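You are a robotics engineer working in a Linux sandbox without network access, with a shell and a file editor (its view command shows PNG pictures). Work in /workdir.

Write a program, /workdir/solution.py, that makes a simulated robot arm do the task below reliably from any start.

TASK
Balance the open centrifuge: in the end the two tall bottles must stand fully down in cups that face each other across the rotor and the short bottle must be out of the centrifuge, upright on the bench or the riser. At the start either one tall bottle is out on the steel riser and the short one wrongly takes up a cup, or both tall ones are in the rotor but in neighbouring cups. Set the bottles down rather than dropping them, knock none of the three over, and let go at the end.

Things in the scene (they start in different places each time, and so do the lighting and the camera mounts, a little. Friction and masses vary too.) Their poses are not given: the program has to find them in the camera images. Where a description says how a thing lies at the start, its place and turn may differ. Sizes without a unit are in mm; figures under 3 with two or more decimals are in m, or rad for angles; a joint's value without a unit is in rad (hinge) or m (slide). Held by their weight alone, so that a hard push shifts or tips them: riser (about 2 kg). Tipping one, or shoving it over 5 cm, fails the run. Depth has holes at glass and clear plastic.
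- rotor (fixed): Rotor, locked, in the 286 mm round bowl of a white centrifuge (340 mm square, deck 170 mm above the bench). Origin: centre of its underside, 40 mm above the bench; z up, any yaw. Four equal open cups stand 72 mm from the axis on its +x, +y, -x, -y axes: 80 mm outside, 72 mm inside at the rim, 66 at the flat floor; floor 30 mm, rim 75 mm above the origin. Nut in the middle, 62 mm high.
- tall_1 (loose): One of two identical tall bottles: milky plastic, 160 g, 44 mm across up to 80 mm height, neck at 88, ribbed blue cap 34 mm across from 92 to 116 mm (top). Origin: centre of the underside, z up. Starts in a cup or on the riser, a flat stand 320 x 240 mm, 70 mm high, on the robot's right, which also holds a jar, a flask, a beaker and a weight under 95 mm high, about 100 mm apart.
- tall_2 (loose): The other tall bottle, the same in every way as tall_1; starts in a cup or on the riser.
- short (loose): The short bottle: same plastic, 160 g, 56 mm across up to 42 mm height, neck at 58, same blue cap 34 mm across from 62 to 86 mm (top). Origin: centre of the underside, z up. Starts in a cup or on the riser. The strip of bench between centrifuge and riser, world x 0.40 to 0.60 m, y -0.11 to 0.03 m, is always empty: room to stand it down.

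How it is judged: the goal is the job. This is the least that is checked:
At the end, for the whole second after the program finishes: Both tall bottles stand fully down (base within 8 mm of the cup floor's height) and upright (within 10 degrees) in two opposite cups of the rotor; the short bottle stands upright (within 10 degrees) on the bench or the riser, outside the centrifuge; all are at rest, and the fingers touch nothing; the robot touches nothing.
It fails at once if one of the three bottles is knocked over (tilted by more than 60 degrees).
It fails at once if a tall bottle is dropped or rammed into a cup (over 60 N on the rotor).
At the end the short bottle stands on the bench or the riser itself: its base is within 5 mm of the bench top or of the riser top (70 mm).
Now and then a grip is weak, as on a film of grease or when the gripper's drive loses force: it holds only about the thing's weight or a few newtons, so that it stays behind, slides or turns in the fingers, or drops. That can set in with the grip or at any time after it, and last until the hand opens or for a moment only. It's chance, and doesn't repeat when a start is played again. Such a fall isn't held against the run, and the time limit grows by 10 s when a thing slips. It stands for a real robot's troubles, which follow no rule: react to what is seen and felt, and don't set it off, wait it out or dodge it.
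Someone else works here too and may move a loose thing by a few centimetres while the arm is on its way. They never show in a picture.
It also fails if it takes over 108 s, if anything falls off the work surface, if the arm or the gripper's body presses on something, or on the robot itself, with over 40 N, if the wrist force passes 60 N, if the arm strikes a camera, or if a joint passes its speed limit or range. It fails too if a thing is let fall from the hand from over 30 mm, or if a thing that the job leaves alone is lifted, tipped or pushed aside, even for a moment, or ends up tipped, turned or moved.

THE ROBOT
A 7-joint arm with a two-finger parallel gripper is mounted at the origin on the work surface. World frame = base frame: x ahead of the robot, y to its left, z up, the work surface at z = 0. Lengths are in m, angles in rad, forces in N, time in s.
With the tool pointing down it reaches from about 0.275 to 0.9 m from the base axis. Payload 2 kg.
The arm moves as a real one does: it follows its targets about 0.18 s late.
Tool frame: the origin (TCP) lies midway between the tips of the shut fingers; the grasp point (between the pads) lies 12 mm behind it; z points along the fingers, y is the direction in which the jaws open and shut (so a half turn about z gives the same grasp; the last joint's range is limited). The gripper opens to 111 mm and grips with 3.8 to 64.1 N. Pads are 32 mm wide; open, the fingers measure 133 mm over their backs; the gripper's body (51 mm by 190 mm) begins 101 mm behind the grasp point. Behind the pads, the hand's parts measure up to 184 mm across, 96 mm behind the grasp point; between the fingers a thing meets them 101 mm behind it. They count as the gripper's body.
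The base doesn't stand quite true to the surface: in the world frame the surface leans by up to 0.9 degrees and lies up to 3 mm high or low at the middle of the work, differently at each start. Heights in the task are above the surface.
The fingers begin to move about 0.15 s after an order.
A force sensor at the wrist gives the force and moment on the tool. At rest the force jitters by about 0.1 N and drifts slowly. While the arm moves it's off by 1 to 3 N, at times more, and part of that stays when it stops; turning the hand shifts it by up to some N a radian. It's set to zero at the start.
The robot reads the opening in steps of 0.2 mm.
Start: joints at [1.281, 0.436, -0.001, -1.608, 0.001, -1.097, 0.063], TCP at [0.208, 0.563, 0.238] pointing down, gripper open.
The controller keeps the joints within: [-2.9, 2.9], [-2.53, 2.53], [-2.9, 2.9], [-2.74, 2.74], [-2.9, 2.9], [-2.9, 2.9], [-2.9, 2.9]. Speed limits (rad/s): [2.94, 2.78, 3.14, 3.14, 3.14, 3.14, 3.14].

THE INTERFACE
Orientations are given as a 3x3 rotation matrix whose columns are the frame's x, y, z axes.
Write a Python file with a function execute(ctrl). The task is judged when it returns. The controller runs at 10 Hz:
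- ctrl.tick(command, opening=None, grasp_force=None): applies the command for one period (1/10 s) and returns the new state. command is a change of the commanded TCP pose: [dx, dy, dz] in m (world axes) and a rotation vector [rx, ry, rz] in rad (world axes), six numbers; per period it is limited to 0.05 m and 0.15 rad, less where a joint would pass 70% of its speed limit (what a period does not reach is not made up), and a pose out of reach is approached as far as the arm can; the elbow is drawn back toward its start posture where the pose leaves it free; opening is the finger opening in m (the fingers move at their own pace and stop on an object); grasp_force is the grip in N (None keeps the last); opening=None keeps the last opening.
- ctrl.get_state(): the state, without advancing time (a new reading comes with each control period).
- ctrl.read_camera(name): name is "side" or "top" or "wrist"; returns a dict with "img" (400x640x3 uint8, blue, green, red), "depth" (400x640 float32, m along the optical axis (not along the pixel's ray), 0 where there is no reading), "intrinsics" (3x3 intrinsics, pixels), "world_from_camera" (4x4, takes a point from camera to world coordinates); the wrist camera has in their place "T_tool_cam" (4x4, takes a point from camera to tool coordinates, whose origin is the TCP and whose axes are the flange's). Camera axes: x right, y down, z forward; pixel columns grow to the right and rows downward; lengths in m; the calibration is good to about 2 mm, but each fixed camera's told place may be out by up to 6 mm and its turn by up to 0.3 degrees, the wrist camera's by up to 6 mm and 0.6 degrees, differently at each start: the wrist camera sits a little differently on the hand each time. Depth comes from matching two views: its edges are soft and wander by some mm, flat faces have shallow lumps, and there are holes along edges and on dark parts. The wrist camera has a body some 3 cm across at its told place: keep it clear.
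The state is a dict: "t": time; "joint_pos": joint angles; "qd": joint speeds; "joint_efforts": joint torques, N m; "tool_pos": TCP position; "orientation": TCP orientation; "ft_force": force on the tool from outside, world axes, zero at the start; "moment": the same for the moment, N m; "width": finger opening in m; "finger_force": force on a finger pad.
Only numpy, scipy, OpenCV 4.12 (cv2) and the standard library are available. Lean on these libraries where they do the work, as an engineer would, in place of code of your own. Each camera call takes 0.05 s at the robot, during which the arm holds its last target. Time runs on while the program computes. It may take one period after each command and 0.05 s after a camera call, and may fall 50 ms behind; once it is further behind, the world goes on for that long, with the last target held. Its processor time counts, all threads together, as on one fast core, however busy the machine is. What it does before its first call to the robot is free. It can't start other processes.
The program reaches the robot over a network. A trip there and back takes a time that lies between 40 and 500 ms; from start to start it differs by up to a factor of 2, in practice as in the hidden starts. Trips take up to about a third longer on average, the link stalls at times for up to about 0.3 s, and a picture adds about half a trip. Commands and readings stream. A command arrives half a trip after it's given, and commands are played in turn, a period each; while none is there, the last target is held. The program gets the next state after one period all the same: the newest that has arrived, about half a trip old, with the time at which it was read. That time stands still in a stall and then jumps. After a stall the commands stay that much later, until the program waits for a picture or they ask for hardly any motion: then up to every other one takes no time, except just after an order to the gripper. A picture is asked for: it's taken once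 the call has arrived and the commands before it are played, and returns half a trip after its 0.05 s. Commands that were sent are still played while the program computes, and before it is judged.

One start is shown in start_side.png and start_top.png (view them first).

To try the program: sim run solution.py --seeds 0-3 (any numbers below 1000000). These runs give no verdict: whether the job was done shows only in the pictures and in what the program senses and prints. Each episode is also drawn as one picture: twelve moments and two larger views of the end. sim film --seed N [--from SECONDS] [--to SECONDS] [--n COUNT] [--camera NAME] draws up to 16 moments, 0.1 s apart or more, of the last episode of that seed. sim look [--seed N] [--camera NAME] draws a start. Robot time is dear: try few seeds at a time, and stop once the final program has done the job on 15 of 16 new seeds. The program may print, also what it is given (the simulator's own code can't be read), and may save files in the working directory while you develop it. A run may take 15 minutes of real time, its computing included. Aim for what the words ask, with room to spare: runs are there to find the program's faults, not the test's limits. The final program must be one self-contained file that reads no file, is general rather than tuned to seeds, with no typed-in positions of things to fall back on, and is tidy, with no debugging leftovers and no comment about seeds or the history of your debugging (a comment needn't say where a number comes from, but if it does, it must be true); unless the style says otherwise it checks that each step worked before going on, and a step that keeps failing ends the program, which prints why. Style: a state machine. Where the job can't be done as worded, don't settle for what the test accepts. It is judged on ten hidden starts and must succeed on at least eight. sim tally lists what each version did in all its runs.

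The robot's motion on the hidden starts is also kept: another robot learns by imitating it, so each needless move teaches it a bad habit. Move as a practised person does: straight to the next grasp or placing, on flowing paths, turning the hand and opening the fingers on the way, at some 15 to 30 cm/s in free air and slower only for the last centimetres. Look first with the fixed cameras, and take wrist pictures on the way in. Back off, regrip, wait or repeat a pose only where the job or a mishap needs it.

View /workdir/start_side.png

View /workdir/start_top.png

```bash
cd /workdir; ls -la; sim --help; sim run --help; sim look --help; sim film --help; nproc; python3 -c "import cv2,scipy,sys;print(cv2.__version__,scipy.__version__,sys.version)"
```

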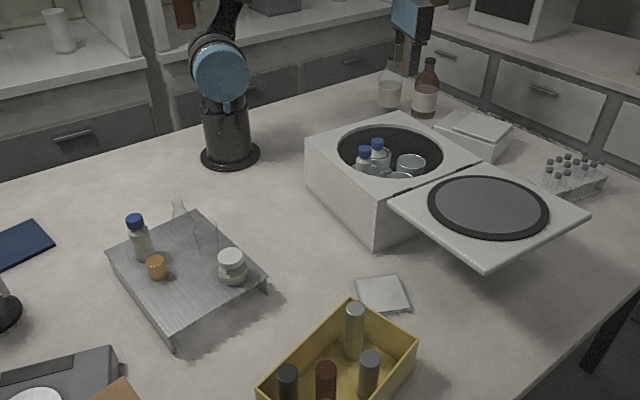

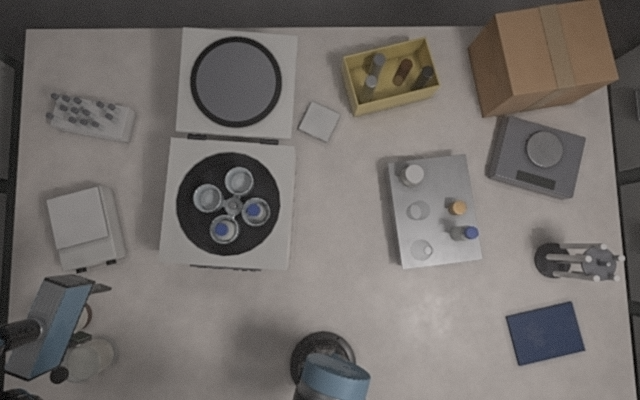

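```text
total 692
drwxr-xr-x  3 agent agent   4096 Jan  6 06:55 .
drwxr-xr-x 23 root  root    4096 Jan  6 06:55 ..
drwxr-xr-x  2 agent agent   4096 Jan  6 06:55 pics
-rw-r--r--  1 agent agent 350987 Jan  1  1970 start_side.png
-rw-r--r--  1 agent agent 342617 Jan  1  1970 start_top.png
usage: sim [-h] {run,look,film,tally} ...

positional arguments:
  {run,look,film,tally}

options:
  -h, --help            show this help message and exit
usage: sim run [-h] [--seeds SEEDS] [--film] program

positional arguments:
  program

options:
  -h, --help     show this help message and exit
  --seeds SEEDS
  --film
usage: sim look [-h] [--seed SEED] [--camera CAMERA]

options:
  -h, --help       show this help message and exit
  --seed SEED
  --camera CAMERA
usage: sim film [-h] [--seed SEED] [--from START] [--to STOP] [--n N]
                [--camera CAMERA]

options:
  -h, --help       show this help message and exit
  --seed SEED
  --from START
  --to STOP
  --n N
  --camera CAMERA
4
4.12.0 1.16.1 3.13.15 (main, Aug  5 2026, 12:25:43) [GCC 15.3.0]
```

```bash
cd /workdir; mkdir -p data; cat > cap.py <<'E'
import numpy as np, pickle, time, os
def execute(ctrl):
    s=ctrl.get_state(); print(s)
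    d={'s':s}
    for n in ('top','side','wrist'):
        d[n]=ctrl.read_camera(n); print(n,ctrl.get_state()['t'])
        print({k:v for k,v in d[n].items() if k not in('img','depth')})
    k=len(os.listdir('/workdir/data'))
    pickle.dump(d,open(f'/workdir/data/c{k}_{time.time_ns()}.pkl','wb'))
E
sim run cap.py --seeds 0-5; ls -la data pics; sim tally
```

```text
seed 0: ran (2.43 s)
  peaks (forces smoothed over 0.04 s; joint_speed as a share of its limit): {'wrist_N': 0.02, 'joint_speed': 0.0}
  printed:
    {'t': 0.0, 'joint_pos': array([ 1.28138512e+00,  4.36969954e-01, -1.09940812e-03, -1.60899375e+00,
            7.22460735e-04, -1.09715011e+00,  6.30307468e-02]), 'qd': array([-0.00187553, -0.00072401, -0.00151757,  0.00017117,  0.00102105,
            0.00271087, -0.00023398]), 'joint_efforts': array([-5.67076534e-02, -3.95646495e+01, -2.13561748e+00,  1.38165830e+01,
           -7.06556409e-01, -2.45881004e-02,  8.95914317e-03]), 'tool_pos': array([0.20762151, 0.56241638, 0.23776254]), 'orientation': array([[ 3.46434875e-01,  9.38073830e-01, -6.05698699e-04],
           [ 9.38072780e-01, -3.46435395e-01, -1.40627142e-03],
           [-1.52902188e-03, -8.10079989e-05, -9.99998828e-01]]), 'ft_force': array([0., 0., 0.]), 'moment': array([-0.00139303, -0.00090106, -0.00209534]), 'finger_force': 0.0, 'width': 0.111153}
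    top 0.275
    {'intrinsics': array([[399.57156326,   0.        , 314.31354837],
           [  0.        , 399.57156326, 201.75411039],
           [  0.        ,   0.        ,   1.        ]]), 'world_from_camera': array([[-0.00733748, -0.99319206,  0.116257  ,  0.34966234],
           [-0.99995295,  0.00802535,  0.0054498 ,  0.00972   ],
           [-0.0063457 , -0.11621154, -0.99320421,  1.22670786],
           [ 0.        ,  0.        ,  0.        ,  1.        ]])}
    side 0.65
    {'intrinsics': array([[454.34166543,   0.        , 320.01050129],
           [  0.        , 454.34166543, 199.69844987],
           [  0.        ,   0.        ,   1.        ]]), 'world_from_camera': array([[ 0.5748357 ,  0.49509797, -0.65149207,  1.22077424],
           [ 0.81807421, -0.33035962,  0.47076227, -0.51655227],
           [ 0.01784677, -0.80357982, -0.59492938,  0.77008232],
           [ 0.        ,  0.        ,  0.        ,  1.        ]])}
    wrist 1.025
    {'intrinsics': array([[416.30258415,   0.        , 321.09885443],
           [  0.        , 416.30258415, 194.15884939],
           [  0.        ,   0.        ,   1.        ]]), 'T_tool_cam': array([[-5.25639347e-04, -9.68767631e-01, -2.47969759e-01,
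             7.81083713e-02],
           [ 9.99999385e-01, -7.51407837e-04,  8.15827570e-04,
             1.97372068e-02],
           [-9.76673762e-04, -2.47969178e-01,  9.68767430e-01,
            -1.97395320e-01],
           [ 0.00000000e+00,  0.00000000e+00,  0.00000000e+00,
             1.00000000e+00]])}
seed 1: ran (2.62 s)
  peaks (forces smoothed over 0.04 s; joint_speed as a share of its limit): {'wrist_N': 0.02, 'joint_speed': 0.0}
  printed:
    {'t': 0.0, 'joint_pos': array([ 1.28141632e+00,  4.36979004e-01, -1.12621751e-03, -1.60901855e+00,
            7.37138013e-04, -1.09711291e+00,  6.29918399e-02]), 'qd': array([-1.47257361e-03,  3.86677992e-05,  1.89892487e-03,  1.36046862e-03,
            1.31525709e-03,  2.60697036e-03,  7.80059976e-04]), 'joint_efforts': array([-5.16067012e-01, -3.90107303e+01, -2.22267117e+00,  1.39476504e+01,
           -7.26992684e-01,  1.95791604e-02,  8.83516179e-03]), 'tool_pos': array([0.20761294, 0.56241552, 0.23774861]), 'orientation': array([[ 3.46398208e-01,  9.38087370e-01, -6.06347909e-04],
           [ 9.38086325e-01, -3.46398729e-01, -1.40256398e-03],
           [-1.52576570e-03, -8.29610319e-05, -9.99998833e-01]]), 'ft_force': array([0., 0., 0.]), 'moment': array([ 0.0020677 , -0.00473081,  0.00139966]), 'finger_force': 0.0, 'width': 0.111153}
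    top 0.3167
    {'intrinsics': array([[399.57156326,   0.        , 314.31354837],
           [  0.        , 399.57156326, 201.75411039],
           [  0.        ,   0.        ,   1.        ]]), 'world_from_camera': array([[-2.00754032e-02, -9.93348090e-01,  1.13386732e-01,
             3.47320254e-01],
           [-9.99796124e-01,  2.01914376e-02, -1.25096867e-04,
             3.15592752e-02],
           [-2.16517639e-03, -1.13366127e-01, -9.93550921e-01,
             1.24671825e+00],
           [ 0.00000000e+00,  0.00000000e+00,  0.00000000e+00,
             1.00000000e+00]])}
    side 0.75
    {'intrinsics': array([[454.34166543,   0.        , 320.01050129],
           [  0.        , 454.34166543, 199.69844987],
           [  0.        ,   0.        ,   1.        ]]), 'world_from_camera': array([[ 0.59409849,  0.46908049, -0.65346039,  1.2298584 ],
           [ 0.80381999, -0.37684034,  0.46028772, -0.49513024],
           [-0.03033825, -0.79872076, -0.60093655,  0.77751577],
           [ 0.        ,  0.        ,  0.        ,  1.        ]])}
    wrist 1.1917
    {'intrinsics': array([[416.30258415,   0.        , 321.09885443],
           [  0.        , 416.30258415, 194.15884939],
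           [  0.        ,   0.        ,   1.        ]]), 'T_tool_cam': array([[-5.25639347e-04, -9.68767631e-01, -2.47969759e-01,
             7.81081178e-02],
           [ 9.99999385e-01, -7.51407837e-04,  8.15827570e-04,
             1.97396970e-02],
           [-9.76673762e-04, -2.47969178e-01,  9.68767430e-01,
            -1.97392139e-01],
           [ 0.00000000e+00,  0.00000000e+00,  0.00000000e+00,
             1.00000000e+00]])}
seed 2: ran (2.54 s)
  peaks (forces smoothed over 0.04 s; joint_speed as a share of its limit): {'wrist_N': 0.02, 'joint_speed': 0.0}
  printed:
    {'t': 0.0, 'joint_pos': array([ 1.28142776e+00,  4.36991294e-01, -1.11499939e-03, -1.60822427e+00,
            7.04751961e-04, -1.09707695e+00,  6.30048863e-02]), 'qd': array([ 0.00118752,  0.00060653,  0.00070668, -0.00119855,  0.00085972,
            0.0003043 , -0.0001297 ]), 'joint_efforts': array([ 5.84126047e-02, -3.96972729e+01, -2.12145811e+00,  1.51304904e+01,
           -6.97203247e-01, -2.69714891e-02, -1.55988104e-03]), 'tool_pos': array([0.20773873, 0.56284749, 0.23804   ]), 'orientation': array([[ 3.46376232e-01,  9.38095616e-01, -3.49040084e-04],
           [ 9.38095413e-01, -3.46376390e-01, -6.25776812e-04],
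           [-7.07937728e-04, -1.10678688e-04, -9.99999743e-01]]), 'ft_force': array([0., 0., 0.]), 'moment': array([ 0.00052074,  0.00271675, -0.00147965]), 'finger_force': 0.0, 'width': 0.111153}
    top 0.275
    {'intrinsics': array([[399.57156326,   0.        , 314.31354837],
           [  0.        , 399.57156326, 201.75411039],
           [  0.        ,   0.        ,   1.        ]]), 'world_from_camera': array([[ 0.01447431, -0.99219803,  0.1238288 ,  0.33996928],
           [-0.99976369, -0.01636979, -0.01430345,  0.03448051],
           [ 0.01621891, -0.1235925 , -0.9922005 ,  1.24966499],
           [ 0.        ,  0.        ,  0.        ,  1.        ]])}
    side 0.7
    {'intrinsics': array([[454.34166543,   0.        , 320.01050129],
           [  0.        , 454.34166543, 199.69844987],
           [  0.        ,   0.        ,   1.        ]]), 'world_from_camera': array([[ 0.56398377,  0.53149454, -0.63200939,  1.21429252],
           [ 0.82550856, -0.34303783,  0.44817482, -0.50023189],
           [ 0.02139933, -0.77449248, -0.63222106,  0.80420144],
           [ 0.        ,  0.        ,  0.        ,  1.        ]])}
    wrist 1.1167
    {'intrinsics': array([[416.30258415,   0.        , 321.09885443],
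           [  0.        , 416.30258415, 194.15884939],
           [  0.        ,   0.        ,   1.        ]]), 'T_tool_cam': array([[-5.25639347e-04, -9.68767631e-01, -2.47969759e-01,
             7.81132191e-02],
           [ 9.99999385e-01, -7.51407837e-04,  8.15827570e-04,
             1.97418958e-02],
           [-9.76673762e-04, -2.47969178e-01,  9.68767430e-01,
            -1.97388168e-01],
           [ 0.00000000e+00,  0.00000000e+00,  0.00000000e+00,
             1.00000000e+00]])}
seed 3: ran (2.63 s)
  peaks (forces smoothed over 0.04 s; joint_speed as a share of its limit): {'wrist_N': 0.02, 'joint_speed': 0.0}
  printed:
    {'t': 0.0, 'joint_pos': array([ 1.28139605e+00,  4.36986076e-01, -1.14078977e-03, -1.60822635e+00,
            7.40139620e-04, -1.09710606e+00,  6.30109655e-02]), 'qd': array([ 2.28178258e-04,  1.01909509e-03,  1.79596241e-05, -8.95930629e-04,
           -2.62284159e-04, -8.20372958e-04,  3.48075961e-04]), 'joint_efforts': array([ 5.73304038e-01, -3.95878808e+01, -1.88350169e+00,  1.51443574e+01,
           -6.60907750e-01, -1.43541149e-02,  1.08706366e-02]), 'tool_pos': array([0.20775572, 0.56282559, 0.23804218]), 'orientation': array([[ 3.46448740e-01,  9.38068830e-01, -3.76237581e-04],
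           [ 9.38068617e-01, -3.46448920e-01, -6.44734558e-04],
           [-7.35152496e-04, -1.29569192e-04, -9.99999721e-01]]), 'ft_force': array([0., 0., 0.]), 'moment': array([-0.00137615, -0.00191309, -0.00292545]), 'finger_force': 0.0, 'width': 0.111153}
    top 0.3167
    {'intrinsics': array([[399.57156326,   0.        , 314.31354837],
           [  0.        , 399.57156326, 201.75411039],
           [  0.        ,   0.        ,   1.        ]]), 'world_from_camera': array([[ 0.02348613, -0.9941103 ,  0.10579749,  0.33769911],
           [-0.99965271, -0.02208732,  0.01437415,  0.02529761],
           [-0.01195271, -0.10609834, -0.9942838 ,  1.2471278 ],
           [ 0.        ,  0.        ,  0.        ,  1.        ]])}
    side 0.7583
    {'intrinsics': array([[454.34166543,   0.        , 320.01050129],
           [  0.        , 454.34166543, 199.69844987],
           [  0.        ,   0.        ,   1.        ]]), 'world_from_camera': array([[ 0.56393902,  0.51264987, -0.64742791,  1.18857089],
           [ 0.82566774, -0.33514164,  0.45382031, -0.48959711],
           [ 0.01567087, -0.79048732, -0.6122779 ,  0.77896342],
           [ 0.        ,  0.        ,  0.        ,  1.        ]])}
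    wrist 1.1917
    {'intrinsics': array([[416.30258415,   0.        , 321.09885443],
           [  0.        , 416.30258415, 194.15884939],
           [  0.        ,   0.        ,   1.        ]]), 'T_tool_cam': array([[-5.25639347e-04, -9.68767631e-01, -2.47969759e-01,
             7.81094146e-02],
           [ 9.99999385e-01, -7.51407837e-04,  8.15827570e-04,
             1.97385161e-02],
           [-9.76673762e-04, -2.47969178e-01,  9.68767430e-01,
            -1.97393411e-01],
           [ 0.00000000e+00,  0.00000000e+00,  0.00000000e+00,
             1.00000000e+00]])}
seed 4: ran (2.59 s)
  peaks (forces smoothed over 0.04 s; joint_speed as a share of its limit): {'wrist_N': 0.04, 'joint_speed': 0.0}
  printed:
    {'t': 0.0, 'joint_pos': array([ 1.28141723e+00,  4.36307916e-01, -1.12046451e-03, -1.60898855e+00,
            7.37978399e-04, -1.09712601e+00,  6.29685012e-02]), 'qd': array([-0.00053532, -0.00083655, -0.00068804,  0.000451  ,  0.00037608,
           -0.00080149,  0.00049361]), 'joint_efforts': array([-3.64103269e-01, -4.46304700e+01, -2.16587909e+00,  1.39524191e+01,
           -7.27424651e-01,  3.33865968e-02, -3.97292037e-03]), 'tool_pos': array([0.20762591, 0.56247344, 0.23816103]), 'orientation': array([[ 3.46371139e-01,  9.38097470e-01, -4.13053191e-04],
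           [ 9.38097185e-01, -3.46371361e-01, -7.42274874e-04],
           [-8.39395978e-04, -1.30381442e-04, -9.99999639e-01]]), 'ft_force': array([0., 0., 0.]), 'moment': array([ 0.00543378, -0.00390277,  0.00583526]), 'finger_force': 0.0, 'width': 0.111153}
    top 0.3083
    {'intrinsics': array([[399.57156326,   0.        , 314.31354837],
           [  0.        , 399.57156326, 201.75411039],
           [  0.        ,   0.        ,   1.        ]]), 'world_from_camera': array([[ 0.01184597, -0.99275188,  0.11959672,  0.34392194],
           [-0.9998607 , -0.01035371,  0.0130912 ,  0.02074242],
           [-0.01175804, -0.11973514, -0.99273624,  1.25277279],
           [ 0.        ,  0.        ,  0.        ,  1.        ]])}
    side 0.7333
    {'intrinsics': array([[454.34166543,   0.        , 320.01050129],
           [  0.        , 454.34166543, 199.69844987],
           [  0.        ,   0.        ,   1.        ]]), 'world_from_camera': array([[ 0.5604207 ,  0.48786296, -0.66926704,  1.24283688],
           [ 0.82820268, -0.33303813,  0.45073931, -0.52079659],
           [-0.00299243, -0.8068924 , -0.59069087,  0.79878764],
           [ 0.        ,  0.        ,  0.        ,  1.        ]])}
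    wrist 1.1667
    {'intrinsics': array([[416.30258415,   0.        , 321.09885443],
           [  0.        , 416.30258415, 194.15884939],
           [  0.        ,   0.        ,   1.        ]]), 'T_tool_cam': array([[-5.25639347e-04, -9.68767631e-01, -2.47969759e-01,
             7.81065151e-02],
           [ 9.99999385e-01, -7.51407837e-04,  8.15827570e-04,
             1.97400566e-02],
           [-9.76673762e-04, -2.47969178e-01,  9.68767430e-01,
            -1.97391993e-01],
           [ 0.00000000e+00,  0.00000000e+00,  0.00000000e+00,
             1.00000000e+00]])}
seed 5: ran (2.83 s)
  peaks (forces smoothed over 0.04 s; joint_speed as a share of its limit): {'wrist_N': 0.03, 'joint_speed': 0.0}
  printed:
    {'t': 0.0, 'joint_pos': array([ 1.28141361e+00,  4.36971346e-01, -1.12452182e-03, -1.60902515e+00,
            7.36585008e-04, -1.09712845e+00,  6.29627349e-02]), 'qd': array([-7.50582715e-04, -1.69454648e-03,  4.85229066e-04, -2.24468373e-05,
            1.15172393e-03, -2.13427869e-03, -1.18452086e-03]), 'joint_efforts': array([-6.10365630e-02, -3.97653793e+01, -2.17417778e+00,  1.37588523e+01,
           -7.12487455e-01, -3.94415257e-02,  1.29101227e-02]), 'tool_pos': array([0.20761129, 0.56240714, 0.23775066]), 'orientation': array([[ 3.46371758e-01,  9.38097134e-01, -6.10725092e-04],
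           [ 9.38096068e-01, -3.46372287e-01, -1.41637144e-03],
           [-1.54023223e-03, -8.23277424e-05, -9.99998810e-01]]), 'ft_force': array([0., 0., 0.]), 'moment': array([-0.00045922,  0.00122918,  0.00197039]), 'finger_force': 0.0, 'width': 0.111153}
    top 0.3583
    {'intrinsics': array([[399.57156326,   0.        , 314.31354837],
           [  0.        , 399.57156326, 201.75411039],
           [  0.        ,   0.        ,   1.        ]]), 'world_from_camera': array([[-0.01614862, -0.99362233,  0.11159698,  0.34213458],
           [-0.99986048,  0.01557068, -0.00604848,  0.02644869],
           [ 0.00427227, -0.11167908, -0.99373514,  1.23548012],
           [ 0.        ,  0.        ,  0.        ,  1.        ]])}
    side 0.8583
    {'intrinsics': array([[454.34166543,   0.        , 320.01050129],
           [  0.        , 454.34166543, 199.69844987],
           [  0.        ,   0.        ,   1.        ]]), 'world_from_camera': array([[ 0.59048226,  0.47762106, -0.65054502,  1.20338746],
           [ 0.80701067, -0.35745646,  0.47006239, -0.50924015],
           [-0.00802982, -0.80256028, -0.59651699,  0.78405432],
           [ 0.        ,  0.        ,  0.        ,  1.        ]])}
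    wrist 1.3833
    {'intrinsics': array([[416.30258415,   0.        , 321.09885443],
           [  0.        , 416.30258415, 194.15884939],
           [  0.        ,   0.        ,   1.        ]]), 'T_tool_cam': array([[-5.25639347e-04, -9.68767631e-01, -2.47969759e-01,
             7.81134326e-02],
           [ 9.99999385e-01, -7.51407837e-04,  8.15827570e-04,
             1.97402723e-02],
           [-9.76673762e-04, -2.47969178e-01,  9.68767430e-01,
            -1.97390263e-01],
           [ 0.00000000e+00,  0.00000000e+00,  0.00000000e+00,
             1.00000000e+00]])}
6 run
data:
total 31520
drwxr-xr-x 2 agent agent    4096 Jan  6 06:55 .
drwxr-xr-x 4 agent agent    4096 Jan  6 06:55 ..
-rw-r--r-- 1 agent agent 5378037 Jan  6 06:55 c0_1799218540303992452.pkl
-rw-r--r-- 1 agent agent 5378037 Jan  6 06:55 c1_1799218540423068987.pkl
-rw-r--r-- 1 agent agent 5378037 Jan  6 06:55 c2_1799218540467092279.pkl
-rw-r--r-- 1 agent agent 5378037 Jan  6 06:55 c3_1799218540500826033.pkl
-rw-r--r-- 1 agent agent 5378037 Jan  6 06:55 c4_1799218544776600931.pkl
-rw-r--r-- 1 agent agent 5378037 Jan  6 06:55 c5_1799218544937324226.pkl

pics:
total 8
drwxr-xr-x 2 agent agent 4096 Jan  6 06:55 .
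drwxr-xr-x 4 agent agent 4096 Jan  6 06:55 ..
version 1, cap.py: 6 runs, on seeds 0-5; peak wrist force 0 N, highest fall 0 mm, largest shift of a thing to be left alone 0 mm
The program as it stands hasn't run.
```

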